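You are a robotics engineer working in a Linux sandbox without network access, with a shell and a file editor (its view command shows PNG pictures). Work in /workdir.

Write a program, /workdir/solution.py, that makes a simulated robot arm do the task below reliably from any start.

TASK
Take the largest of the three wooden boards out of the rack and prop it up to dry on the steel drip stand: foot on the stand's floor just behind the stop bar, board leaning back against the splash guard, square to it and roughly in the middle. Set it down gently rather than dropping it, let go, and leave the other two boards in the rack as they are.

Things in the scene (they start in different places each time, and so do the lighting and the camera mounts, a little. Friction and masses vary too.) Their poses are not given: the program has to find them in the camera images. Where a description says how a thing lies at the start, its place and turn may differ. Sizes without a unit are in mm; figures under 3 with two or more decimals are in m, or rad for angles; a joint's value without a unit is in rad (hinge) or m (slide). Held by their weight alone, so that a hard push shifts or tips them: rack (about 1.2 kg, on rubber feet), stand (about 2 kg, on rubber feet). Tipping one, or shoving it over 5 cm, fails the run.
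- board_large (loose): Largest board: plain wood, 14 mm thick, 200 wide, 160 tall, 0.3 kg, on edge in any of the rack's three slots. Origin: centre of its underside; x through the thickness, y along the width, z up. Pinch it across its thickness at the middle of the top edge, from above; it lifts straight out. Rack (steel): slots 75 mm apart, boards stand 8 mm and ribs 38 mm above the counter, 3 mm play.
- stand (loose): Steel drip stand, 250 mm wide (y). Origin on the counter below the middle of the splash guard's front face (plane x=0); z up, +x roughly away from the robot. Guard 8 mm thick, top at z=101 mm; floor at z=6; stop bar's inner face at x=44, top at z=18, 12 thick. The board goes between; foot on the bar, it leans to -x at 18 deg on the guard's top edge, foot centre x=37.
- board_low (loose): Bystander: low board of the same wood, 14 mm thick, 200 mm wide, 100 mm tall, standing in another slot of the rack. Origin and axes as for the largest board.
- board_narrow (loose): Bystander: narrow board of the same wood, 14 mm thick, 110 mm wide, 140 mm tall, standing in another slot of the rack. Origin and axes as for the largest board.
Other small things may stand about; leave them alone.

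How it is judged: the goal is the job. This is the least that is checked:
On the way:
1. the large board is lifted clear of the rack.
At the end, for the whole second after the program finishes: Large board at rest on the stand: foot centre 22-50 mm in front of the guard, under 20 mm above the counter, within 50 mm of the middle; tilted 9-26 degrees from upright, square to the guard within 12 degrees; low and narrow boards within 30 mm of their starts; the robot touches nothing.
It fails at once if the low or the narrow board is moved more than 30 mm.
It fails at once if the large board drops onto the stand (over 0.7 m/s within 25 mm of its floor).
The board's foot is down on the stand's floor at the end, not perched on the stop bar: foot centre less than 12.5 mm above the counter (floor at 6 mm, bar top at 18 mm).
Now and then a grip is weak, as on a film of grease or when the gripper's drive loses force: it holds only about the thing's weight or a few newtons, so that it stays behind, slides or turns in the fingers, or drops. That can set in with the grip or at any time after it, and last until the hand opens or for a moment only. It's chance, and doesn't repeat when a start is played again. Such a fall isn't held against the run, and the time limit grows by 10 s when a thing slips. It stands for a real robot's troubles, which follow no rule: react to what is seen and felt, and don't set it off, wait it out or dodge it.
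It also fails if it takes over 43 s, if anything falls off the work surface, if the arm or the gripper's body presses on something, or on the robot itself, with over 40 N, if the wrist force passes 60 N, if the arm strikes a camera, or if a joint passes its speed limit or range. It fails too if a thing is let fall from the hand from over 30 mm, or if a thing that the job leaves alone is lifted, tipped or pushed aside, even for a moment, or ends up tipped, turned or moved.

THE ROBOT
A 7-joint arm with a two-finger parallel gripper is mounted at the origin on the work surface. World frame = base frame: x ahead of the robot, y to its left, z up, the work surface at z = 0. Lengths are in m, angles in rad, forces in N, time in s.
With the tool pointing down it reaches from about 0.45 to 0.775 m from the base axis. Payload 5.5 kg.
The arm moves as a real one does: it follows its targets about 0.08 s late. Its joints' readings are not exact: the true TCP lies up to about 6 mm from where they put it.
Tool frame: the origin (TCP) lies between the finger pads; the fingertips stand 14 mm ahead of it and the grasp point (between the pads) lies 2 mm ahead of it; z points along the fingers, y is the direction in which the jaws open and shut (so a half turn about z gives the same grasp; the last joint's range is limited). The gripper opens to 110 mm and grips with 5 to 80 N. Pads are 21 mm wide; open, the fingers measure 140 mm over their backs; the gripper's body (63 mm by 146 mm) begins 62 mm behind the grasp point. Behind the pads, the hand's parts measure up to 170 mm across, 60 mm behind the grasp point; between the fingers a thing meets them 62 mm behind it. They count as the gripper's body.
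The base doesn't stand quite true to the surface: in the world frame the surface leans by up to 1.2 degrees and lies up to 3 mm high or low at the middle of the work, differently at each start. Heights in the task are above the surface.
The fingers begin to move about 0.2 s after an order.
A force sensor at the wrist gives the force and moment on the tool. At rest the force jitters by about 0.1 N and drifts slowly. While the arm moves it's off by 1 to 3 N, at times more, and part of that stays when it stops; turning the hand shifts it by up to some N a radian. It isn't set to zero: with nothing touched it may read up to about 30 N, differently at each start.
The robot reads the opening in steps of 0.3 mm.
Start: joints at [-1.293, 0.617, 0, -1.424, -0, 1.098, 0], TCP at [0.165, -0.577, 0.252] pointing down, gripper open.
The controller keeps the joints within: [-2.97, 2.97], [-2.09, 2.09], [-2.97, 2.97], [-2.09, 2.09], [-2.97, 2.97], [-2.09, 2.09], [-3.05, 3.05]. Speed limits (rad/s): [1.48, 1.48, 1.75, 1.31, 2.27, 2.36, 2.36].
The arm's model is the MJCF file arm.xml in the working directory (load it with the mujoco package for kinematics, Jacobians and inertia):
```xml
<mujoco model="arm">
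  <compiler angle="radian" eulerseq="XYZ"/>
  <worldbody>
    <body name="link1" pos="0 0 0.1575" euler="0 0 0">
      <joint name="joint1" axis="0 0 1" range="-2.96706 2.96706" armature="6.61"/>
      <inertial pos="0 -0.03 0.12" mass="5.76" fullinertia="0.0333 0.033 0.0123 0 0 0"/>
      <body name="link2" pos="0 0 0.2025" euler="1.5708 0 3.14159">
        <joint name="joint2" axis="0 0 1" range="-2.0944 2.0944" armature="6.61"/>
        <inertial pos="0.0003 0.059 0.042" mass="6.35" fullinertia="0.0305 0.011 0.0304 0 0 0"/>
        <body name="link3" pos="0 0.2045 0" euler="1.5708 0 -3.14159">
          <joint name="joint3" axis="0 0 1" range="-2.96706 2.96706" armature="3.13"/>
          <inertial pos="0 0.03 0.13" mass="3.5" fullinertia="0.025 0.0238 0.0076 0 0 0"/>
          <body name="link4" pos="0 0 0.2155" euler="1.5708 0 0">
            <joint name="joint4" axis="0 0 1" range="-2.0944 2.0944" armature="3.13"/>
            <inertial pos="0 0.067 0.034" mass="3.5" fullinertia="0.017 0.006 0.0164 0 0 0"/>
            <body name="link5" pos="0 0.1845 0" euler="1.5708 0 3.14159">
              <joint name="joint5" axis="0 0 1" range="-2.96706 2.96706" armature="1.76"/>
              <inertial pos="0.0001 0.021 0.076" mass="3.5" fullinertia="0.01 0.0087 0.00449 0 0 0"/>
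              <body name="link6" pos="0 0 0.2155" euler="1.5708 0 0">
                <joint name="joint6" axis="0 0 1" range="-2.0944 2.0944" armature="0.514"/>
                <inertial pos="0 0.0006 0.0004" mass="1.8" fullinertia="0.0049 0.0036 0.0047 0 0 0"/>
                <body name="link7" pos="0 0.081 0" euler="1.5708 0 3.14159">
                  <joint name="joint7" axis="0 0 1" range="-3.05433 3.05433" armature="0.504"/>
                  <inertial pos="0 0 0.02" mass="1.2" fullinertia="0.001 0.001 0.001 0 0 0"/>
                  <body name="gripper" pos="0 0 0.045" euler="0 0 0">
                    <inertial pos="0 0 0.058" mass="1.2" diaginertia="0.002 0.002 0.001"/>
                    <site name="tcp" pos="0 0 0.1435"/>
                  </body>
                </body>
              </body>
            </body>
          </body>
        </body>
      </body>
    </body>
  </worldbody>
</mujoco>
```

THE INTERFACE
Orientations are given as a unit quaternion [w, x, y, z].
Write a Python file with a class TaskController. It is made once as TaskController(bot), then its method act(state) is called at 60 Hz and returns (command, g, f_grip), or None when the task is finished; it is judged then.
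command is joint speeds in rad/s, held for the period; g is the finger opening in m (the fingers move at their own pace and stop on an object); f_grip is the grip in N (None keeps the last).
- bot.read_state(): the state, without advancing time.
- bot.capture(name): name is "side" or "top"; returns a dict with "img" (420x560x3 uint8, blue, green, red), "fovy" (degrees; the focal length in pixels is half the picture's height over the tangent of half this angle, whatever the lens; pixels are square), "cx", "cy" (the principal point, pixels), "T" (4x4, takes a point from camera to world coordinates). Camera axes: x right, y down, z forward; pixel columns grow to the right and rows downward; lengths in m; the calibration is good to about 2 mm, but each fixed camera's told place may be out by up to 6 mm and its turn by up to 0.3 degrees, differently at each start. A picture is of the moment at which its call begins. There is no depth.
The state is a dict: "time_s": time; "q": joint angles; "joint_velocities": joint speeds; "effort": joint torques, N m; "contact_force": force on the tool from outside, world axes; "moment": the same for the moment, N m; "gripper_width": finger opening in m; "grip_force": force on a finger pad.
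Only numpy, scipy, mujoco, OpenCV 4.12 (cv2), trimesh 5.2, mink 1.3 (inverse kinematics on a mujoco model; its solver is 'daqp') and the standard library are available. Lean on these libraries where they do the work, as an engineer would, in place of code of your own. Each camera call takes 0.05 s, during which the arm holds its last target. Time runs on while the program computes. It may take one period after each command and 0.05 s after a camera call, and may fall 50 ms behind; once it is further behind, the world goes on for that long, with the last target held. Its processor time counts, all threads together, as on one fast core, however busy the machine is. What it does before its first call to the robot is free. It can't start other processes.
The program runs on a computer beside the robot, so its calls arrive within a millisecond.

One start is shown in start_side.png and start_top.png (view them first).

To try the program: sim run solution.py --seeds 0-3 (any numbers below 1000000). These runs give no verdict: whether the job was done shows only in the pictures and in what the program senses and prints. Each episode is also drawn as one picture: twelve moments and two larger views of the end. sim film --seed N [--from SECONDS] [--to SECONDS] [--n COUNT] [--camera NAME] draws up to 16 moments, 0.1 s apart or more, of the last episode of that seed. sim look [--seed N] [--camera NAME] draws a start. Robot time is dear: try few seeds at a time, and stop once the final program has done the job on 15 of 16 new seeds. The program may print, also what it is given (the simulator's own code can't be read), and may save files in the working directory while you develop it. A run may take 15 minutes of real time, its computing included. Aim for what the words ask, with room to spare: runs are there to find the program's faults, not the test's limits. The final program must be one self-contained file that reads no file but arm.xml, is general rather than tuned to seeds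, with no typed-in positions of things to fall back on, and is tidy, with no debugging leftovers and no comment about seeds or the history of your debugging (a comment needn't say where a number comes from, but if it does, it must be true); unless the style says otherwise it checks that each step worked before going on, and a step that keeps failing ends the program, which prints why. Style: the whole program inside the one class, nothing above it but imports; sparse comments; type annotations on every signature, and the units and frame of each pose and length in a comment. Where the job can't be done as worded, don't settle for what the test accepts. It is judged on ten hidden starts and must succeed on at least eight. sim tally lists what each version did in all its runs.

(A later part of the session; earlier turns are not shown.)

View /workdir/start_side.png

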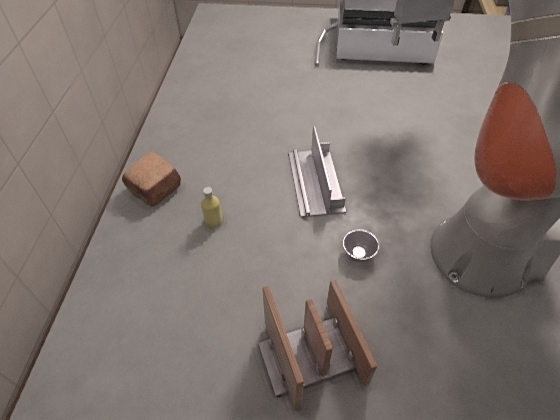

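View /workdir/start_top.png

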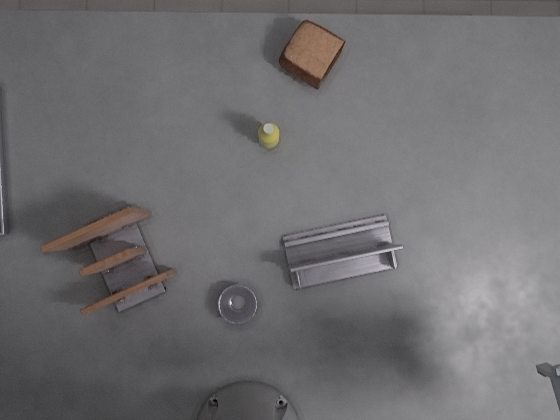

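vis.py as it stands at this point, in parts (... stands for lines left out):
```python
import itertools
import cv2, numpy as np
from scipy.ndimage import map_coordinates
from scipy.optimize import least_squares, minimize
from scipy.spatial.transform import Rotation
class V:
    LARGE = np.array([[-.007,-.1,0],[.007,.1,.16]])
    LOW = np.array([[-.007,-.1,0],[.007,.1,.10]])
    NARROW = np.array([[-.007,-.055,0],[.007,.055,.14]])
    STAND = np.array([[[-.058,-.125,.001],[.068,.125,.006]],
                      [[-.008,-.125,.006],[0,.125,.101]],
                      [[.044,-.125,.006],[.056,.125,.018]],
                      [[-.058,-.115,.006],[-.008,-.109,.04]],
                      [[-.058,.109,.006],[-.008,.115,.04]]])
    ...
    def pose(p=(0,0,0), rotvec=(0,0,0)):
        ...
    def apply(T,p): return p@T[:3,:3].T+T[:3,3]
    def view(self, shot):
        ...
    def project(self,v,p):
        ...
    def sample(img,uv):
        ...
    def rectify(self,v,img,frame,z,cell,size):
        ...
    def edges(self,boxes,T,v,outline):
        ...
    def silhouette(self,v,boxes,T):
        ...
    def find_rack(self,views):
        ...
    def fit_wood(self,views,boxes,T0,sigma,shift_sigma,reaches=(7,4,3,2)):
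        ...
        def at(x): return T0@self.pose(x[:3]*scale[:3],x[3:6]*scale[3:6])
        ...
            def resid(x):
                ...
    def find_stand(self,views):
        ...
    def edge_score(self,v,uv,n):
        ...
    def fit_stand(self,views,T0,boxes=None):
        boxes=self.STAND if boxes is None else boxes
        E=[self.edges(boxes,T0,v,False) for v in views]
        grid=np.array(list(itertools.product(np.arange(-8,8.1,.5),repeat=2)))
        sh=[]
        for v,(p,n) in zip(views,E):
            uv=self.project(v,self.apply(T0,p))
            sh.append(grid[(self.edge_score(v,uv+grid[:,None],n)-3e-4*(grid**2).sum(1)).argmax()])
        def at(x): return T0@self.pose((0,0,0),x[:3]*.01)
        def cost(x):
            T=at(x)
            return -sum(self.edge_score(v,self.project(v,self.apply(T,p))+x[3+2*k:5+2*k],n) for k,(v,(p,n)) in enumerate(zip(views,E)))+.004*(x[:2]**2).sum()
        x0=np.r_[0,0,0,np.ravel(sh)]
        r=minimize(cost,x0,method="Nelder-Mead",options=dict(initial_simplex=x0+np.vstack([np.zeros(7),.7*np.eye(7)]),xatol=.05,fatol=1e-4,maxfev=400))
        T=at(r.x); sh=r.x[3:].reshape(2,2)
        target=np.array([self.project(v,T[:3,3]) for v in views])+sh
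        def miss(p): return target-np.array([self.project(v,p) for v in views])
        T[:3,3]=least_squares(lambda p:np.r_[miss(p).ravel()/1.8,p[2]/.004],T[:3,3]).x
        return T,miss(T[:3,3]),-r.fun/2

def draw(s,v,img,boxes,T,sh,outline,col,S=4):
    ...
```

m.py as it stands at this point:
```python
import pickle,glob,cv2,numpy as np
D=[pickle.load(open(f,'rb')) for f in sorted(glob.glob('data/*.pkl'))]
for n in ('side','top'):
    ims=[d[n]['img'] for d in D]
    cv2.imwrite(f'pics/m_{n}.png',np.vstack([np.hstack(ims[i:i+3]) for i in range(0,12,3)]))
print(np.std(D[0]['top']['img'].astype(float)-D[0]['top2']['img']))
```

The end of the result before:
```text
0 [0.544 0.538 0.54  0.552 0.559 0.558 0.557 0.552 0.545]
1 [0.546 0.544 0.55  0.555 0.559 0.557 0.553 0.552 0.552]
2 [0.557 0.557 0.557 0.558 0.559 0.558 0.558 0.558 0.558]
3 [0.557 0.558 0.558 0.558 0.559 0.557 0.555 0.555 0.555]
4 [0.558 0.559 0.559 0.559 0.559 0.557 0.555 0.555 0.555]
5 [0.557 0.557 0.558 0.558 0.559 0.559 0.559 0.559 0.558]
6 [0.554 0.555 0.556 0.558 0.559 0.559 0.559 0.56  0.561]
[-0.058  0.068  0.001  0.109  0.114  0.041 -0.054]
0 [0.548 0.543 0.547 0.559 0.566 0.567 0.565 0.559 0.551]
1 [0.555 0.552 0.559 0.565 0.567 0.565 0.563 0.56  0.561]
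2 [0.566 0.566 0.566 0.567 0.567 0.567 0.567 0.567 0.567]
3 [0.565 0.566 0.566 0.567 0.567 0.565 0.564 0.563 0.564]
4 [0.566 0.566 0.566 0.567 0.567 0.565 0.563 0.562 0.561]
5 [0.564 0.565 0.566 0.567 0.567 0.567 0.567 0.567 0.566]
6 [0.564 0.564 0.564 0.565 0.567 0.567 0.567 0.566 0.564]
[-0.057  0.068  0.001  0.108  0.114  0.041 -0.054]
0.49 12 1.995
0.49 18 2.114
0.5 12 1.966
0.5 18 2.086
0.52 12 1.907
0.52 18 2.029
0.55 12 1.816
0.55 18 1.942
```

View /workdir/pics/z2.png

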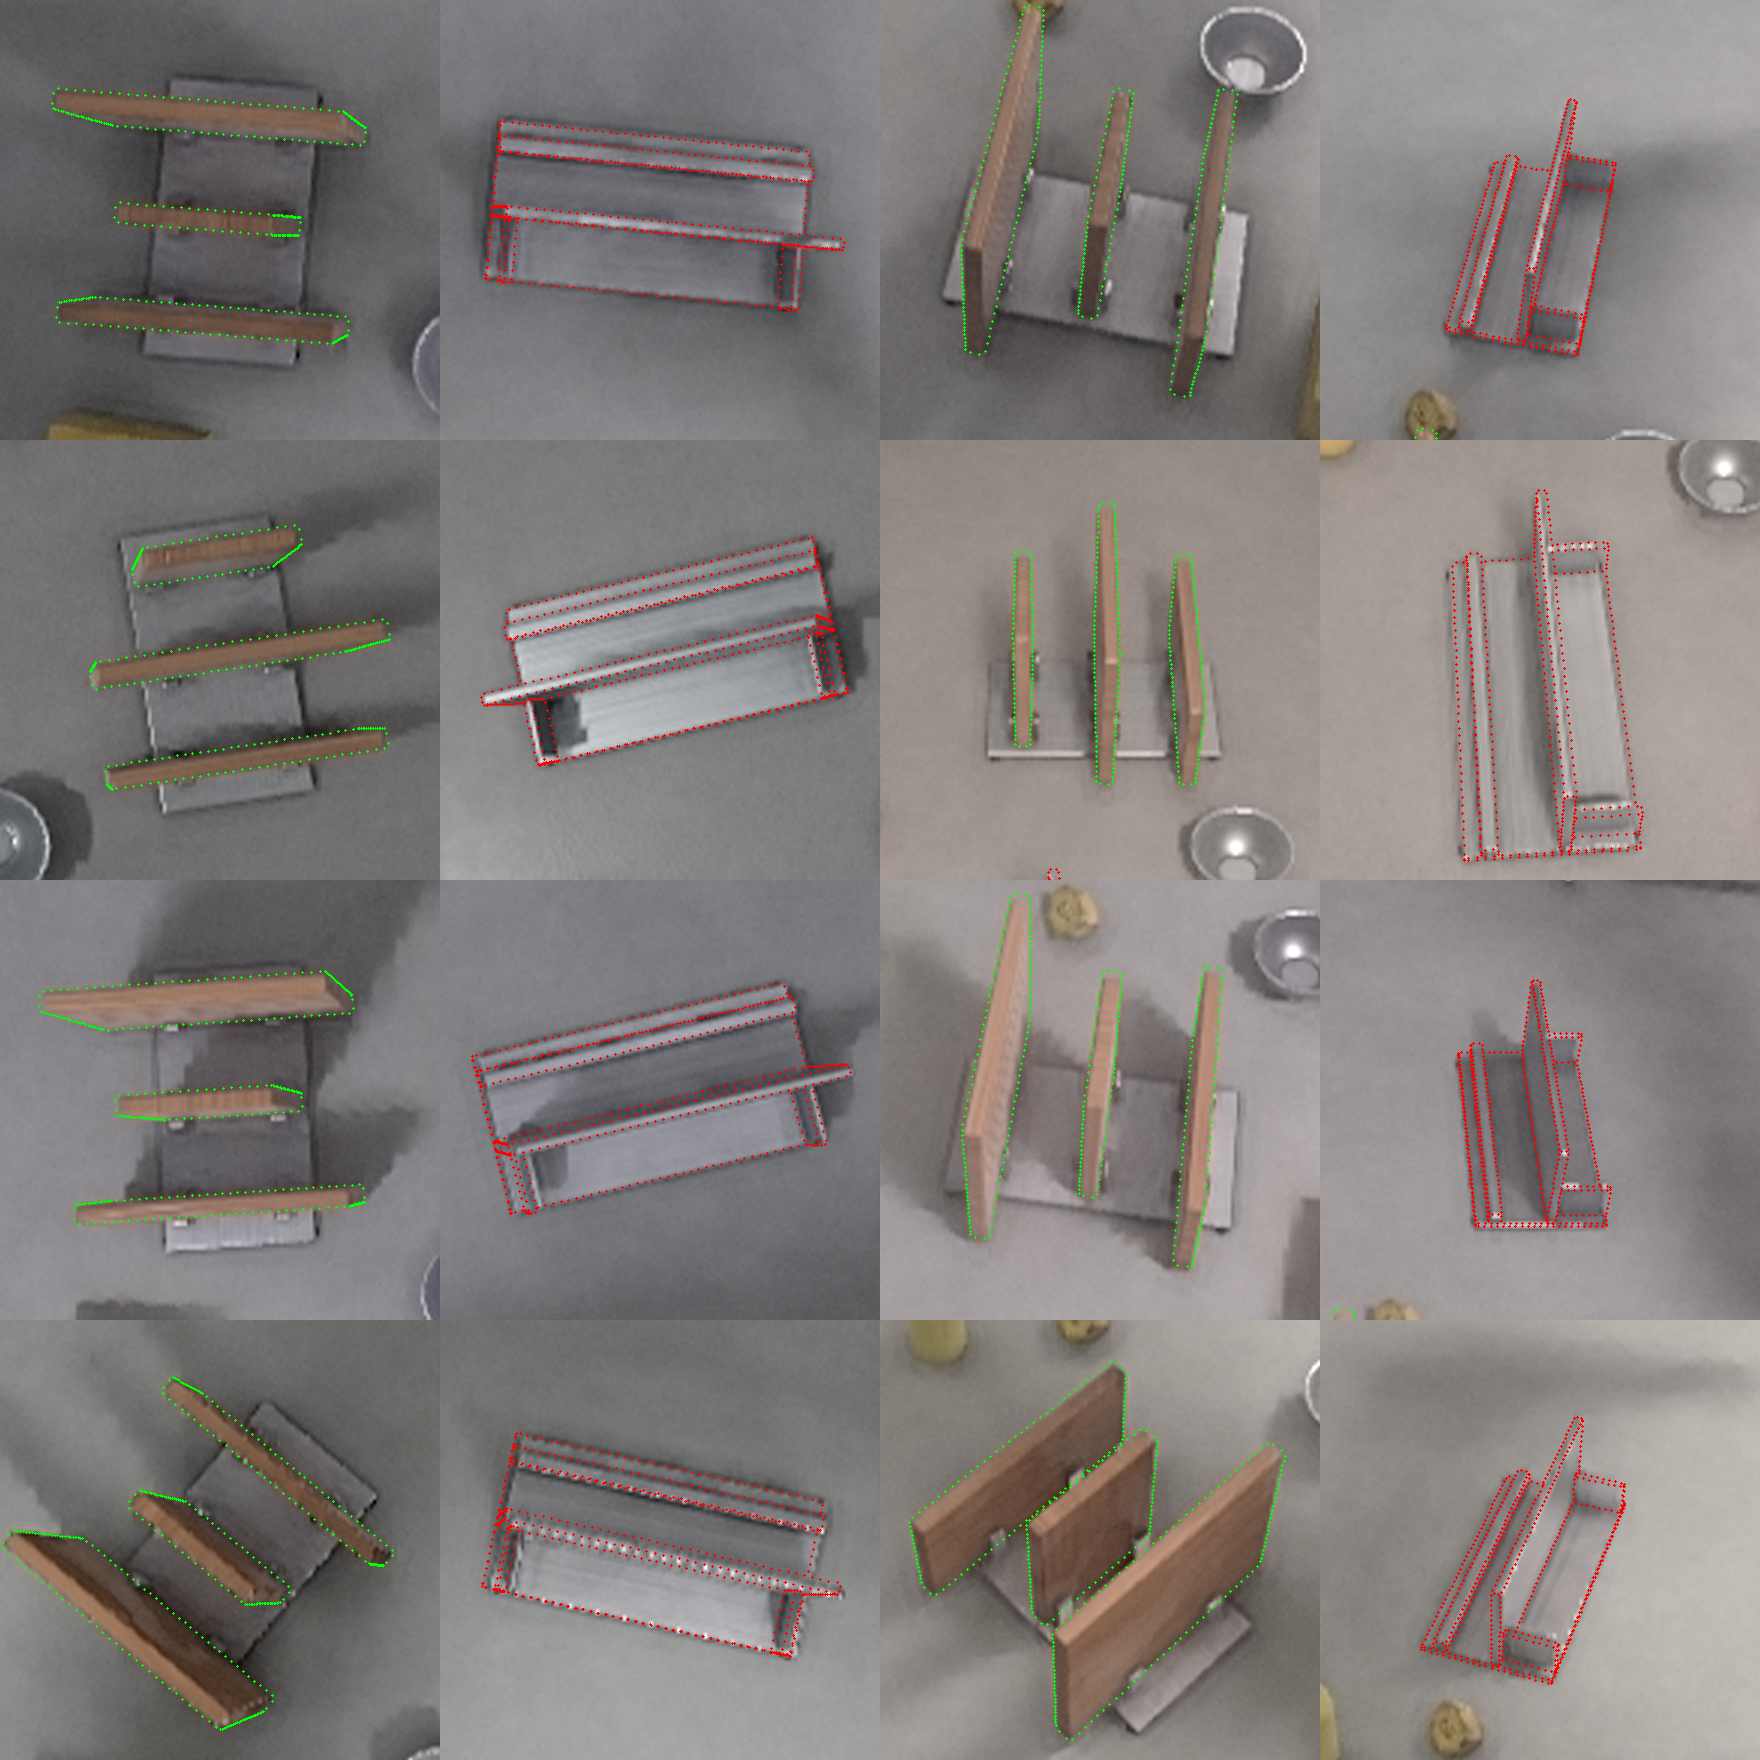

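```bash
cd /workdir; cat > solution.py <<'E'
import itertools
from collections import deque
from typing import Any, Callable, Generator, Optional

import cv2
import mink
import mujoco
import numpy as np
from scipy.optimize import least_squares, minimize
from scipy.spatial.transform import Rotation


class TaskController:
    """Moves the large board from the rack to the drip stand.

    Lengths are in m, angles in rad, forces in N. Poses are 4x4 matrices and
    take points to the world frame unless a comment names another frame.
    """

    class Failure(Exception):
        """The job cannot go on."""

    class Slip(Exception):
        """The board is no longer held as it should be."""

    Steps = Generator[tuple, None, Any]

    DT = 1 / 60  # s
    SPEED_LIMITS = np.array([1.48, 1.48, 1.75, 1.31, 2.27, 2.36, 2.36])  # rad/s
    ATTEMPTS = 4

    # Boxes as (lower corner, upper corner), m, in each thing's own frame.
    LARGE = np.array([[-0.007, -0.100, 0.0], [0.007, 0.100, 0.160]])
    LOW = np.array([[-0.007, -0.100, 0.0], [0.007, 0.100, 0.100]])
    NARROW = np.array([[-0.007, -0.055, 0.0], [0.007, 0.055, 0.140]])
    # The sizes of the stand's plate and braces were measured in camera pictures.
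    STAND = np.array([
        [[-0.057, -0.125, 0.001], [0.068, 0.125, 0.006]],  # floor plate
        [[-0.008, -0.125, 0.006], [0.000, 0.125, 0.101]],  # guard
        [[0.044, -0.125, 0.006], [0.056, 0.125, 0.018]],  # stop bar
        [[-0.054, -0.114, 0.006], [-0.008, -0.108, 0.041]],  # braces
        [[-0.054, 0.108, 0.006], [-0.008, 0.114, 0.041]],
    ])
    FLOOR_Z, BAR_X = 0.006, 0.044  # m, stand frame
    SLOT_PITCH, SLOT_Z = 0.075, 0.008  # m: between slots, and above the counter
    LEAN = np.radians(18)

    PINCH_Z = 0.132  # m, the TCP's height in the board frame
    CARRY_Z = 0.180  # m, the carried foot above the counter: clears the other boards
    GAP = 0.052  # m, finger opening that fits between the boards
    GRIP = 60.0  # N

    def __init__(self, bot: Any) -> None:
        cv2.setNumThreads(1)
        self.bot = bot
        model = mujoco.MjModel.from_xml_path("arm.xml")
        self.target = mink.Configuration(model)
        self.actual = mink.Configuration(model)
        self.hand_task = mink.FrameTask("tcp", "site", 1.0, 0.3)
        self.elbow_task = mink.PostureTask(model, cost=[0, 0, 0.005, 0, 0, 0, 0])
        self.elbow_task.set_target(np.zeros(7))
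        self.limits = [mink.ConfigurationLimit(model, min_distance_from_limits=0.015)]
        self.state: dict = {}
        self.forces: deque = deque(maxlen=12)
        self.opening, self.grip = 0.110, 20.0  # m, N
        self.holding = False
        self.stand = np.eye(4)
        self.shifts: dict = {}  # px, per camera: what its calibration is out by at the stand
        self.pinch = np.eye(4)  # the TCP's intended pose in the board frame
        self.held = np.eye(4)  # the board's pose in the tool frame
        self.job = self.run()

    def act(self, state: dict) -> Optional[tuple]:
        self.state = state
        self.forces.append(np.array(state["contact_force"]))
        try:
            return next(self.job, None)
        except self.Failure as reason:
            print(f"Stopped: {reason}")
            return None

    # ---- The job

    def run(self) -> Steps:
        self.target.update(np.array(self.state["q"]))
        slot = self.survey()
        self.choose_pinch(slot)
        board = slot
        for _ in range(self.ATTEMPTS):
            try:
                yield from self.pick(board)
                yield from self.carry()
                yield from self.set_down()
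            except self.Slip as reason:
                print(f"Trying again: {reason}")
            yield from self.let_go()
            board = self.find_board([self.on_stand(0.037, 0.0, self.LEAN), slot])
            if self.is_propped(board):
                print("The board is propped on the stand.")
                return
        raise self.Failure(f"the board is not on the stand after {self.ATTEMPTS} attempts")

    def survey(self) -> np.ndarray:
        """Locates the stand and returns the large board's pose."""
        for _ in range(3):
            views = [self.look("top"), self.look("side")]
            rack, large, rack_quality = self.find_rack(views)
            self.stand, shifts, stand_quality = self.find_stand(views, rack[:3, 2])
            if rack_quality > 0.45 and stand_quality > 0.38:
                self.shifts = {"top": shifts[0], "side": shifts[1]}
                return large
        raise self.Failure(f"rack or stand not recognised ({rack_quality:.2f}, {stand_quality:.2f})")

    def choose_pinch(self, board: np.ndarray) -> None:
        """Of the two equal pinches, takes the one that turns the last joint less."""
        twists = [np.arctan2(T[1, 3], T[0, 3]) - np.arctan2(T[1, 0], T[0, 0])
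                  for T in (board, self.stand)]
        side = 1.0 if max(twists) + min(twists) > 0 else -1.0
        self.pinch = self.pose((0, 0, self.PINCH_Z))
        self.pinch[:3, :3] = [[0, -side, 0], [-side, 0, 0], [0, 0, -1]]

    def pick(self, board: np.ndarray) -> Steps:
        grasp = board @ self.pinch
        self.opening, self.grip = self.GAP, 20.0
        yield from self.swing(grasp @ self.pose((0, 0, -0.075)))
        yield from self.wait(0.15)
        zero = self.force()
        blocked = yield from self.move(grasp, 0.9, lambda: (self.force(3) - zero)[2] > 12)
        if blocked:
            raise self.Slip("the fingers met something on the way down")
        yield from self.close_centred()
        self.held = np.linalg.inv(self.pinch)
        if abs(self.state["gripper_width"] - 0.014) > 0.004:
            raise self.Slip("the fingers did not close on the board")
        self.holding = True

        # The first part of the lift leaves the foot between the ribs.
        start = self.hand()
        before, _ = self.measure_held(self.hand() @ self.held, 0.004)
        yield from self.move(start @ self.pose((0, 0, -0.022)), 0.5)
        yield from self.wait(0.1)
        after, _ = self.measure_held(before @ self.pose((0, 0, 0.022)), 0.001)
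        rise = (np.linalg.inv(before) @ after)[2, 3]
        if rise < 0.017:
            yield from self.move(start @ self.pose((0, 0, -0.022 + max(rise, 0.0))), 0.4)
            raise self.Slip("the board slid in the fingers as it was lifted")
        top = self.hand()
        top[:3, 3] += board[:3, 2] * (self.CARRY_Z - (top @ self.held)[2, 3])
        yield from self.move(top, 0.9)

    def close_centred(self) -> Steps:
        """Closes the fingers while giving way sideways, so the rack is not dragged."""
        yield from self.wait(0.3)
        zero, goal = self.force(), self.hand()
        jaws = goal[:3, 1].copy()
        self.opening, self.grip = 0.0, 8.0
        closed_for = 0.0  # s
        for _ in range(round(3.0 / self.DT)):
            if self.state["gripper_width"] < 0.018:
                closed_for += self.DT
                self.grip = min(self.GRIP, 8.0 + 70.0 * closed_for)
            push = (self.force(3) - zero) @ jaws
            push -= np.clip(push, -0.6, 0.6)
            goal[:3, 3] += jaws * np.clip(0.004 * push, -0.02, 0.02) * self.DT
            yield self.servo(goal)
            if closed_for > 0.9 and abs(push) < 0.8:
                return

    def carry(self) -> Steps:
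        """Brings the board upright over the gap between guard and bar."""
        yield from self.swing(self.hand_for(0.024, self.CARRY_Z, 0.0))
        yield from self.wait(0.15)
        self.update_held(0.004)

    def set_down(self) -> Steps:
        yield from self.move(self.hand_for(0.024, 0.120, 0.0), 0.6)
        zero = self.force()
        blocked = yield from self.move(self.hand_for(0.024, 0.022, 0.0), 1.0,
                                       lambda: (self.force(3) - zero)[2] > 10)
        yield from self.wait(0.15)
        self.update_held(0.002)

        down, ahead = -self.stand[:3, 2], self.stand[:3, 0]
        yield from self.move(self.hand_for(0.028, 0.009, np.radians(7)), 0.7)
        yield from self.touch(down, 0.018, 4.0, lambda: self.hand_for(0.028, 0.0, np.radians(7)))
        yield from self.move(self.hand_for(0.031, 0.003, np.radians(10)), 0.5)
        yield from self.touch(ahead, 0.012, 2.5,
                              lambda: self.hand_for(self.BAR_X - 0.007, 0.003, np.radians(10)))
        yield from self.move(self.hand_for(0.0365, 0.002, self.LEAN - np.radians(1.5)), 0.9)
        yield from self.touch(down, 0.005, 3.0, None)

    def touch(self, direction: np.ndarray, reach: float, limit: float,
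              nominal: Optional[Callable[[], np.ndarray]]) -> Steps:
        """Creeps up to reach (m) along a world direction until resisted by limit (N).

        On contact the board's pose in the hand is corrected along that direction
        to agree with the hand pose at which contact was expected.
        """
        yield from self.wait(0.25)
        zero, goal = self.force(8), self.hand()
        step = 0.010 * self.DT
        for _ in range(round(reach / step)):
            goal[:3, 3] += step * direction
            yield self.servo(goal)
            if (zero - self.force(2)) @ direction > limit:
                hand = self.felt_hand()
                if nominal is not None:
                    error = direction * ((nominal() - hand)[:3, 3] @ direction)
                    self.held[:3, 3] += hand[:3, :3].T @ error
                goal[:3, 3] += direction * ((hand - goal)[:3, 3] @ direction)
                yield from self.move(goal, 0.1)
                return True
        return False

    def let_go(self) -> Steps:
        """Opens the fingers gently and backs off along them."""
        self.holding = False
        width = self.state["gripper_width"]
        for opening in np.linspace(width, max(width, 0.036), 30):
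            self.opening = opening
            yield from self.wait(self.DT)
        yield from self.wait(0.35)
        if self.state["gripper_width"] < 0.028:
            raise self.Failure("the fingers do not open")
        yield from self.move(self.hand() @ self.pose((0, 0, -0.07)), 0.7)
        yield from self.move(self.pose((0, 0, 0.06)) @ self.hand(), 0.5)
        yield from self.wait(0.15)

    def is_propped(self, board: np.ndarray) -> bool:
        T = np.linalg.inv(self.stand) @ board  # stand frame
        x, y, z = T[:3, 3]
        lean, turn = np.arctan2(-T[0, 2], T[2, 2]), np.arcsin(T[0, 1])
        return bool(0.026 < x < 0.046 and abs(y) < 0.035 and z < 0.015
                    and np.radians(11) < lean < np.radians(24) and abs(turn) < np.radians(8))

    def on_stand(self, x: float, gap: float, lean: float) -> np.ndarray:
        """Board pose: foot centre at x (m, stand frame), lowest edge gap (m) above the floor."""
        return self.stand @ self.pose((x, 0, self.FLOOR_Z + gap + 0.007 * np.sin(lean)), (0, -lean, 0))

    def hand_for(self, x: float, gap: float, lean: float) -> np.ndarray:
        return self.on_stand(x, gap, lean) @ np.linalg.inv(self.held)

    # ---- Motion

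    @staticmethod
    def pose(place: Any = (0, 0, 0), turn: Any = (0, 0, 0)) -> np.ndarray:
        """A pose from a translation (m) and a rotation vector (rad)."""
        T = np.eye(4)
        T[:3, :3] = cv2.Rodrigues(np.array(turn, float))[0]
        T[:3, 3] = place
        return T

    @staticmethod
    def apply(T: np.ndarray, points: np.ndarray) -> np.ndarray:
        return points @ T[:3, :3].T + T[:3, 3]

    def hand(self) -> np.ndarray:
        """The TCP pose last ordered."""
        return self.target.get_transform_frame_to_world("tcp", "site").as_matrix()

    def felt_hand(self) -> np.ndarray:
        """The TCP pose according to the joint readings."""
        self.actual.update(np.array(self.state["q"]))
        return self.actual.get_transform_frame_to_world("tcp", "site").as_matrix()

    def force(self, samples: int = 12) -> np.ndarray:
        """The wrist force (N, world axes), averaged over the last samples."""
        return np.mean(list(self.forces)[-samples:], axis=0)

    def command(self, speeds: np.ndarray) -> tuple:
        if self.holding and self.state["gripper_width"] < 0.008:
            raise self.Slip("the board has left the fingers")
        self.target.integrate_inplace(speeds, self.DT)
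        return speeds, self.opening, self.grip

    def servo(self, goal: np.ndarray) -> tuple:
        self.hand_task.set_target(mink.SE3.from_matrix(goal))
        speeds = mink.solve_ik(self.target, [self.hand_task, self.elbow_task], self.DT,
                               "daqp", damping=1e-4, limits=self.limits)
        return self.command(speeds / max(1.0, np.max(np.abs(speeds) / self.SPEED_LIMITS) / 0.85))

    def wait(self, seconds: float) -> Steps:
        for _ in range(round(seconds / self.DT)):
            yield self.command(np.zeros(7))

    def follow(self, path: Callable[[float], np.ndarray], seconds: float,
               stop: Optional[Callable[[], bool]] = None) -> Steps:
        """Runs the TCP along path(0..1) with minimum jerk; True if stop cut it short."""
        for t in np.linspace(0, 1, round(seconds / self.DT) + 1)[1:]:
            yield self.servo(path(t ** 3 * (10 - 15 * t + 6 * t * t)))
            if stop is not None and stop():
                return True
        return False

    def move(self, goal: np.ndarray, seconds: float,
             stop: Optional[Callable[[], bool]] = None) -> Steps:
        """Moves the TCP in a straight line."""
        start = self.hand()
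        turn = Rotation.from_matrix(start[:3, :3].T @ goal[:3, :3]).as_rotvec()
        travel = (np.linalg.inv(start) @ goal)[:3, 3]
        return (yield from self.follow(lambda s: start @ self.pose(s * travel, s * turn), seconds, stop))

    def swing(self, goal: np.ndarray) -> Steps:
        """Moves the TCP on an arc about the base axis."""
        start = self.hand()
        arc = np.arctan2(goal[1, 3], goal[0, 3]) - np.arctan2(start[1, 3], start[0, 3])
        rest = np.linalg.inv(start) @ self.pose(turn=(0, 0, -arc)) @ goal  # tool frame
        turn = Rotation.from_matrix(rest[:3, :3]).as_rotvec()
        seconds = max(0.6, 0.3 + 1.5 * abs(arc), 1.1 * np.linalg.norm(turn), 6 * np.linalg.norm(rest[:3, 3]))

        def path(s: float) -> np.ndarray:
            return self.pose(turn=(0, 0, s * arc)) @ start @ self.pose(s * rest[:3, 3], s * turn)

        yield from self.follow(path, seconds)
        if np.linalg.norm((self.hand() - goal)[:3, 3]) > 0.004:
            raise self.Failure("the place is out of the arm's reach")

    # ---- Vision

    def look(self, camera: str) -> dict:
        return self.make_view(self.bot.capture(camera), self.shifts.get(camera, np.zeros(2)))

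    def make_view(self, shot: dict, shift: np.ndarray) -> dict:
        """Turns a picture into a projection, a map of wood colour and one of grey edges."""
        img = cv2.GaussianBlur(shot["img"].astype(np.float32), (0, 0), 0.6)
        f = img.shape[0] / 2 / np.tan(np.radians(shot["fovy"]) / 2)  # px
        K = np.array([[f, 0, shot["cx"] + shift[0]], [0, f, shot["cy"] + shift[1]], [0, 0, 1]])
        white = np.median(img[::8, ::8].reshape(-1, 3), axis=0)
        b, g, r = cv2.split(img * (white.mean() / white))
        red, yellow = (r - g) / (r + 8), (g - b) / (r + 8)
        wood = (np.clip(red / 0.25, 0, 1) * np.clip(yellow / 0.04, 0, 1)
                * np.clip((1.5 * red - yellow) / 0.05, 0, 1))
        grey = np.log(b + g + r + 30)
        slope = np.dstack([cv2.Sobel(grey, -1, 1, 0, ksize=1), cv2.Sobel(grey, -1, 0, 1, ksize=1)]) / 2
        slope[cv2.dilate(np.uint8((red > 0.12) | (yellow > 0.2)), np.ones((7, 7), np.uint8)) > 0] = 0
        T = np.array(shot["T"])
        return {"P": K @ np.linalg.inv(T)[:3], "eye": T[:3, 3], "wood": wood, "slope": slope}

    def project(self, view: dict, T: np.ndarray, points: np.ndarray) -> np.ndarray:
        """Pixels of points (m) given in the frame T."""
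        h = self.apply(view["P"] @ T, points)
        return h[..., :2] / h[..., 2:]

    @staticmethod
    def sample(img: np.ndarray, pixels: np.ndarray) -> np.ndarray:
        grid = np.float32(pixels).reshape(-1, pixels.shape[-2], 2)
        return cv2.remap(img, grid, None, cv2.INTER_LINEAR).reshape(pixels.shape[:-1] + img.shape[2:])

    @staticmethod
    def rectify(view: dict, img: np.ndarray, T: np.ndarray, z: float, cell: float, size: tuple) -> np.ndarray:
        """Resamples img on the plane at height z (m) of the frame T: rows along x, cell m apart."""
        plane = np.array([[0, cell, -cell * size[0] / 2], [cell, 0, -cell * size[1] / 2], [0, 0, z], [0, 0, 1]])
        return cv2.warpPerspective(img, view["P"] @ T @ plane, size[::-1],
                                   flags=cv2.INTER_LINEAR | cv2.WARP_INVERSE_MAP)

    def unhidden(self, view: dict, points: np.ndarray, boxes: Any, T: np.ndarray) -> np.ndarray:
        """Which world points (m) are not behind the boxes of the frame T."""
        inverse = np.linalg.inv(T)
        points, eye = self.apply(inverse, points), self.apply(inverse, view["eye"])
        seen = np.ones(len(points), bool)
        for box in boxes:
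            t = ((box + [[1e-4], [-1e-4]])[:, None] - points) / (eye - points + 1e-12)
            seen &= np.maximum(t.min(0).max(1), 0) > t.max(0).min(1)
        return seen

    def edges(self, view: dict, boxes: Any, T: np.ndarray, outline: bool) -> tuple:
        """Points on the boxes' visible edges (m, frame T) and their outward normals in the picture."""
        eye = self.apply(np.linalg.inv(T), view["eye"])
        rows = []
        for box, a, i, j in itertools.product(boxes, range(3), (0, 1), (0, 1)):
            b, c = (a + 1) % 3, (a + 2) % 3
            faces = int((eye[b] > box[i, b]) == i) + int((eye[c] > box[j, c]) == j)
            if faces == 0 or (outline and faces == 2):
                continue
            count = max(2, int((box[1, a] - box[0, a]) / 0.006))
            row = np.zeros((3, count, 3))  # point, direction along, direction outward
            row[0, :, a] = np.linspace(box[0, a], box[1, a], 2 * count + 1)[1::2]
            row[0, :, b], row[0, :, c] = box[i, b], box[j, c]
            row[1, :, a], row[2, :, b], row[2, :, c] = 1, 2 * i - 1, 2 * j - 1
            rows.append(row)
        rows = np.concatenate(rows, axis=1)
        points, along, outward = rows[:, self.unhidden(view, self.apply(T, rows[0]), boxes, T)]
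        pixels = self.project(view, T, points)
        normals = (self.project(view, T, points + 1e-3 * along) - pixels)[:, ::-1] * [1, -1]
        normals /= np.linalg.norm(normals, axis=1, keepdims=True) + 1e-12
        normals[((self.project(view, T, points + 1e-3 * outward) - pixels) * normals).sum(1) < 0] *= -1
        return points, normals

    def silhouette(self, view: dict, boxes: Any, T: np.ndarray) -> np.ndarray:
        mask = np.zeros(view["wood"].shape, np.uint8)
        for box in boxes:
            corners = self.project(view, T, np.array(list(itertools.product(*box.T))))
            cv2.fillConvexPoly(mask, cv2.convexHull(np.int32(np.round(corners * 16))), 1, shift=4)
        return mask

    def fit_wood(self, views: list, boxes: Any, guess: np.ndarray, spread: Any, shift_spread: float,
                 behind_stand: bool = False) -> tuple:
        """Fits the boxes' outline to the wood's; returns the pose and the share of outline found.

        spread is the guess's uncertainty in its own frame (3 x m, 3 x rad),
        shift_spread that of each camera's calibration (px).
        """
        def pose_at(x: np.ndarray) -> np.ndarray:
            return guess @ self.pose(*(x[:6] * spread).reshape(2, 3))

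        def misses(x: np.ndarray) -> np.ndarray:
            T, shifts = pose_at(x), x[6:].reshape(-1, 2) * shift_spread
            return np.concatenate([((self.project(view, T, points) + shift - found) * normals).sum(1)
                                   for view, shift, (points, normals, found) in zip(views, shifts, matches)])

        x = np.zeros(6 + 2 * len(views))
        for reach in (9, 6, 4, 2.5):  # px
            T, matches, total = pose_at(x), [], 0
            steps = np.arange(-reach - 1, reach + 1.1, 0.25)
            for view, shift in zip(views, x[6:].reshape(-1, 2) * shift_spread):
                points, normals = self.edges(view, boxes, T, True)
                seen = self.unhidden(view, self.apply(T, points), self.STAND if behind_stand else [], self.stand)
                line = (self.project(view, T, points) + shift)[:, None] + steps[:, None] * normals[:, None]
                profile = self.sample(view["wood"], line)
                fall = profile[:, :-8] - profile[:, 8:]
                best = (fall * (1 - 0.3 * np.abs(steps[4:-4]) / reach)).argmax(1)
                index = np.arange(len(best))
                ok = seen & (fall[index, best] > 0.25) & (best > 0) & (best < fall.shape[1] - 1)
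                matches.append((points[ok], normals[ok], line[index, best + 4][ok]))
                total += seen.sum()
            x = least_squares(lambda x: np.r_[np.arcsinh(misses(x) * 3 / reach) * reach / 6, x], x,
                              method="lm", max_nfev=60, xtol=1e-3).x
        return pose_at(x), np.sum(np.abs(misses(x)) < 1.2) / max(total, 1)

    def find_rack(self, views: list) -> tuple:
        """Returns the poses of the rack's middle slot and of the large board, and the fit's quality."""
        cell, size = 0.005, (200, 240)  # m, cells: the search covers the arm's reach
        centre = (0.55, 0, 0)  # m, world
        heights = np.array([0.045, 0.095, 0.135, 0.158])  # m, world
        kinds, pitch = (self.LARGE, self.LOW, self.NARROW), round(self.SLOT_PITCH / cell)
        masks = [cv2.dilate(view["wood"], np.ones((3, 3), np.uint8)) for view in views]
        hull = np.dstack([np.minimum(*[self.rectify(view, mask, self.pose(centre), z, cell, size)
                                       for view, mask in zip(views, masks)]) for z in heights])
        best: dict = {}
        for degrees in range(-90, 90, 3):
            layers = cv2.warpAffine(hull, cv2.getRotationMatrix2D((size[1] / 2, size[0] / 2), -degrees, 1), size[::-1])
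            fills = [cv2.boxFilter(layers @ np.float32(heights < box[1, 2] + self.SLOT_Z), -1,
                                   (int(2 * box[1, 1] / cell) | 1, 1), normalize=False) for box in kinds]
            for order in itertools.permutations(range(3)):
                near, middle, far = (fills[k] for k in order)
                _, score, _, (col, row) = cv2.minMaxLoc(near[:-2 * pitch] + middle[pitch:-pitch] + far[2 * pitch:])
                if score > best.get(order, (-1,))[0]:
                    place = ((row + pitch - size[0] / 2) * cell, (col - size[1] / 2) * cell, self.SLOT_Z)
                    best[order] = score, self.pose(centre, (0, 0, np.radians(degrees))) @ self.pose(place)

        def boards(order: tuple) -> list:
            return [kinds[k] + [(i - 1) * self.SLOT_PITCH, 0, 0] for i, k in enumerate(order)]

        def likeness(order: tuple) -> float:
            total = 0.0
            for view in views:
                mask = self.silhouette(view, boards(order), best[order][1])
                x, y, w, h = cv2.boundingRect(mask)
                total += cv2.matchTemplate(np.pad(view["wood"], 20)[y:y + h + 40, x:x + w + 40],
                                           np.float32(np.pad(mask[y:y + h, x:x + w], 12)),
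                                           cv2.TM_CCOEFF_NORMED).max()
            return total

        order = max(best, key=likeness)
        rack, quality = self.fit_wood(views, boards(order), best[order][1],
                                      [0.02, 0.02, 0.004, 0.012, 0.012, 0.1], 1.8)
        return rack, rack @ self.pose(((order.index(0) - 1) * self.SLOT_PITCH, 0, 0)), quality

    def find_stand(self, views: list, up: np.ndarray) -> tuple:
        """Returns the stand's pose, each camera's leftover shift (px) and the fit's quality."""
        cell, size = 0.0025, (200, 440)  # m, cells: the search covers the arm's reach
        centre = (0.55, 0, 0)  # m, world
        level = np.cross([0, 0, 1], up)
        guesses = []
        for yaw in np.radians(np.arange(-60, 61, 2)):
            T = self.pose(centre, level) @ self.pose(turn=(0, 0, yaw))
            axes = np.diff(self.project(views[0], T, np.array([[0.01, 0, 0], [0, 0, 0], [0, 0.01, 0]])), axis=0)
            axes /= np.linalg.norm(axes, axis=1, keepdims=True)
            slopes = np.minimum(np.abs(cv2.transform(views[0]["slope"], axes)), 0.06)
            lengthwise = slopes[..., 0] - slopes[..., 1]
            score = np.zeros(size, np.float32)
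            for box in self.STAND[:3]:
                layer = self.rectify(views[0], lengthwise, T, box[1, 2], cell, size)
                half = round(box[1, 1] / cell)
                long_edges = cv2.blur(layer, (2 * half + 1, 1))
                ends = cv2.boxFilter(-layer, -1, (1, round((box[1, 0] - box[0, 0]) / cell)), normalize=False)
                for x, y in zip(box[:, 0], (-half, half)):
                    score += np.roll(long_edges, -round(x / cell), 0)
                    score += np.roll(ends, (-round(box[:, 0].mean() / cell), y), (0, 1)) / (2 * half)
            _, peak, _, (col, row) = cv2.minMaxLoc(score)
            guesses.append((peak, T @ self.pose(((row - size[0] / 2) * cell, (col - size[1] / 2) * cell, 0))))
        guesses.sort(key=lambda guess: -guess[0])
        return max((self.fit_stand(views, T) for _, T in guesses[:3]), key=lambda fit: fit[2])

    def fit_stand(self, views: list, guess: np.ndarray) -> tuple:
        """Finds the stand's turn and its place in each picture, then triangulates."""
        models = [self.edges(view, self.STAND, guess, False) for view in views]

        def contrast(k: int, yaw: float, shift: np.ndarray) -> np.ndarray:
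            points, normals = models[k]
            pixels = self.project(views[k], guess @ self.pose(turn=(0, 0, yaw)), points) + shift
            across = np.abs(np.einsum("...ij,ij->...i", self.sample(views[k]["slope"], pixels), np.float32(normals)))
            return (across / (across + 0.05)).mean(-1)

        grid = np.array(list(itertools.product(np.arange(-8, 8.1, 0.8), repeat=2)))  # px
        shifts = [grid[(contrast(k, 0.0, grid[:, None]) - 3e-4 * (grid ** 2).sum(1)).argmax()] for k in (0, 1)]
        start = np.r_[0, np.ravel(shifts)]
        fit = minimize(lambda x: -(contrast(0, 0.01 * x[0], x[1:3]) + contrast(1, 0.01 * x[0], x[3:])) / 2,
                       start, method="Nelder-Mead",
                       options={"initial_simplex": start + 0.7 * np.eye(6, 5), "xatol": 0.05, "maxfev": 250})

        def pixels_of(place: np.ndarray) -> np.ndarray:
            return np.array([self.project(view, np.eye(4), place) for view in views])

        seen = pixels_of(guess[:3, 3]) + fit.x[1:].reshape(2, 2)
        stand = guess @ self.pose(turn=(0, 0, 0.01 * fit.x[0]))
        stand[:3, 3] = least_squares(lambda p: np.r_[(seen - pixels_of(p)).ravel() / 1.8, p[2] / 0.004],
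                                     guess[:3, 3]).x
        return stand, seen - pixels_of(stand[:3, 3]), -fit.fun

    def measure_held(self, expected: np.ndarray, doubt: float) -> tuple:
        """The pose of the board in the fingers, which may have slid down or turned between them.

        doubt (m) is how far off the expected pose may be sideways.
        """
        view = self.look("side")
        pivot = self.pose((0, 0, self.PINCH_Z))  # board frame
        box = self.LARGE - pivot[:3, 3]
        fits = []
        for slide, roll in itertools.product((0.0, -0.022), (0.0, 0.25, -0.25, 0.5, -0.5)):
            guess = expected @ pivot @ self.pose((0, 0, slide), (roll, 0, 0))
            fits.append(self.fit_wood([view], [box], guess, [doubt, doubt, 0.012, 0.1, 0.01, 0.01], 0.1, True))
            if fits[0][1] > 0.6:
                break
        board, quality = max(fits, key=lambda fit: fit[1])
        return board @ np.linalg.inv(pivot), quality

    def update_held(self, doubt: float) -> None:
        board, quality = self.measure_held(self.hand() @ self.held, doubt)
        if quality > 0.35:
            self.held = np.linalg.inv(self.hand()) @ board

    def find_board(self, guesses: list) -> np.ndarray:
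        """The pose of the large board, standing free near one of the guesses."""
        views = [self.look("top"), self.look("side")]
        fits = [self.fit_wood(views, [self.LARGE], guess, [0.008, 0.015, 0.004, 0.02, 0.08, 0.05], 0.5, True)
                for guess in guesses]
        board, quality = max(fits, key=lambda fit: fit[1])
        if quality < 0.3:
            raise self.Failure("the board stands neither in the rack nor on the stand")
        return board
E
cat > wrap.txt <<'E'


import pickle, os, time
_Base = TaskController
class TaskController(_Base):
    def __init__(self, bot):
        self.L=[]; self.shots=[]; self.tag=f"{int(time.time())%100000}_{os.getpid()}"
        np.set_printoptions(precision=4,suppress=True,linewidth=200)
        outer=self
        class B:
            def capture(s,n):
                d=bot.capture(n); outer.shots.append((outer.state["time_s"],n,d,outer.hand(),outer.held.copy())); return d
        super().__init__(B()); print("log",self.tag)
    def P(self,*a): print(f"{self.state['time_s']:.2f}",*a)
    def rel(self,T,ref=None):
        T=np.linalg.inv(self.stand if ref is None else ref)@T
        return f"{(T[:3,3]*1000).round(1)} {np.degrees(Rotation.from_matrix(T[:3,:3]).as_rotvec()).round(1)}"
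    def act(self,s):
        r=super().act(s)
        self.L.append(np.r_[s["time_s"],s["contact_force"],s["moment"],s["gripper_width"],s["grip_force"],self.hand()[:3,3],self.felt_hand()[:3,3],s["q"],self.grip])
        if r is None or len(self.L)%300==0:
            pickle.dump(dict(L=np.array(self.L),shots=self.shots,stand=self.stand,shifts=self.shifts),open(f"logs/{self.tag}.pkl","wb")) if r is None else np.save(f"logs/{self.tag}.npy",np.array(self.L))
        if r is None: self.P("end; max|q|",np.abs(np.array(self.L)[:,15:22]).max(0).round(2))
        return r
    def survey(self):
        b=super().survey(); self.P("board",self.rel(b,np.eye(4)),"stand",self.rel(self.stand,np.eye(4))); return b
    def close_centred(self):
        a=self.hand(); self.P("close"); r=yield from super().close_centred(); self.P("closed",self.rel(self.hand(),a),round(self.state["gripper_width"],4),round(self.state["grip_force"],1)); return r
    def measure_held(self,e,*a):
        r=super().measure_held(e,*a); self.P("held",self.rel(r[0],e),round(r[1],2)); return r
    def touch(self,*a):
        h=self.held.copy(); r=yield from super().touch(*a); self.P("touch",r,self.rel(self.held,h),"at",self.rel(self.hand()@self.held)); return r
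    def is_propped(self,b):
        self.P("final",self.rel(b)); return super().is_propped(b)
E
mkdir -p logs; cat solution.py wrap.txt > dev.py
cat > off.py <<'E'
import pickle,glob,time,numpy as np,sys
from dev import TaskController
for f in sorted(glob.glob('data/*.pkl')):
    d=pickle.load(open(f,'rb'))
    class B:
        def capture(s,n): return d[n]
    c=TaskController(B()); c.state=d['state']; c.target.update(np.array(d['state']['q']))
    t=time.process_time(); b=c.survey(); t=time.process_time()-t
    c.choose_pinch(b); mx=np.zeros(7); sp=0
    def go(g):
        global mx,sp
        for v,_,_ in g: mx=np.maximum(mx,abs(c.target.q)); sp=max(sp,max(abs(v)/c.SPEED_LIMITS))
    go(c.swing(b@c.pinch@c.pose((0,0,-.075)))); go(c.move(b@c.pinch,.9)); c.held=np.linalg.inv(c.pinch)
    go(c.move(b@c.pinch@c.pose((0,0,-.022)),.5)); go(c.move(b@c.pinch@c.pose((0,0,-.172)),.9)); go(c.swing(c.hand_for(.024,.18,0))); go(c.move(c.hand_for(.024,.02,0),1.5));go(c.move(c.hand_for(.0365,0,.29),1))
    print('   cpu',round(t,2),mx.round(2),round(sp,2),c.rel(c.hand()@c.held))
E
OMP_NUM_THREADS=1 python off.py | grep -v ^log
```

```text
0.20 board [ 517.  -336.6    9.7] [-0.1  0.1 13.9] stand [557.4 220.   -0.1] [-0.2  0.1 -3.1]
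   cpu 1.22 [1.29 0.79 0.05 1.73 0.25 1.28 2.27] 0.7 [36.5  0.   8. ] [  0.  -16.6   0. ]
0.20 board [ 398.5 -214.9    5.6] [ 0.4 -1.6 21.9] stand [434.5 255.   -2.6] [  0.8  -1.4 -11.3]
   cpu 1.16 [1.29 0.62 0.1  2.01 0.49 1.11 2.85] 0.72 [36.5  0.   8. ] [  0.  -16.6   0. ]
0.20 board [445.9 158.1   9.8] [  0.2   0.6 -13.9] stand [ 515.9 -242.4   -0.2] [0.3 0.5 7.8]
   cpu 1.17 [1.29 0.73 0.07 1.9  0.32 1.25 2.49] 0.73 [36.5 -0.   8. ] [ -0.  -16.6  -0. ]
0.20 board [377.7 319.9  12.2] [ 0.1 -0.6  5.6] stand [ 446.1 -336.2   -1.7] [  0.2  -0.6 -15.4]
   cpu 1.31 [1.29 0.7  0.07 1.88 0.27 1.2  2.25] 0.76 [36.5 -0.   8. ] [ -0.  -16.6  -0. ]
0.20 board [523.8 351.9   8. ] [-0.1  0.7 -3.2] stand [ 481.3 -149.5   -0. ] [ -0.1   0.7 -11.1]
   cpu 1.06 [1.29 0.83 0.06 2.03 0.07 1.29 1.76] 0.76 [36.5 -0.   8. ] [ -0.  -16.6  -0. ]
0.20 board [ 551.4 -358.2    1.7] [  0.2   0.1 -22.5] stand [631.2 221.6  -1.7] [  0.2   0.1 -15.8]
   cpu 1.05 [1.29 0.92 0.08 1.47 0.26 1.39 1.76] 0.71 [36.5  0.   8. ] [  0.  -16.6   0. ]
0.20 board [424.5 198.1  11.8] [-0.1  0.9 13.5] stand [ 558.8 -228.9   -0.5] [-0.2  0.9 -5.7]
   cpu 1.04 [1.29 0.8  0.03 1.9  0.15 1.3  1.77] 0.75 [36.5 -0.   8. ] [ -0.  -16.6  -0. ]
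0.20 board [ 517.9 -285.6    2.4] [  1.2   0.7 -36.4] stand [513.1 155.1  -0.1] [ 1.4  0.2 11.2]
   cpu 1.08 [1.29 0.77 0.09 1.96 0.05 1.23 1.52] 0.72 [36.5  0.   8. ] [  0.  -16.6   0. ]
0.20 board [529.2 180.9  10.7] [ 0.1  0.5 -3.4] stand [ 460.6 -291.3    1.2] [ 0.1  0.5 -4.3]
   cpu 1.11 [1.29 0.69 0.06 1.89 0.3  1.21 1.95] 0.75 [36.5 -0.   8. ] [ -0.  -16.6  -0. ]
0.20 board [ 520.3 -184.5    7.9] [0.1 1.  9.4] stand [499.  205.5  -2.7] [ 0.1  1.  14.3]
   cpu 1.24 [1.29 0.69 0.02 1.92 0.08 1.22 1.8 ] 0.7 [36.5  0.   8. ] [  0.  -16.6   0. ]
0.20 board [559.3 168.9   7.6] [0.2 1.2 2.1] stand [ 442.4 -327.5   -1.3] [ 0.3  1.2 11.5]
   cpu 1.23 [1.29 0.75 0.07 1.8  0.37 1.24 1.81] 0.75 [36.5 -0.   8. ] [ -0.  -16.6  -0. ]
0.20 board [442.5 237.    3.5] [ -0.6  -1.2 -39.6] stand [ 486.7 -255.2    0.5] [ -0.8  -1.  -12.8]
   cpu 1.41 [1.29 0.67 0.06 1.93 0.17 1.17 2.03] 0.75 [36.5 -0.   8. ] [ -0.  -16.6  -0. ]
```

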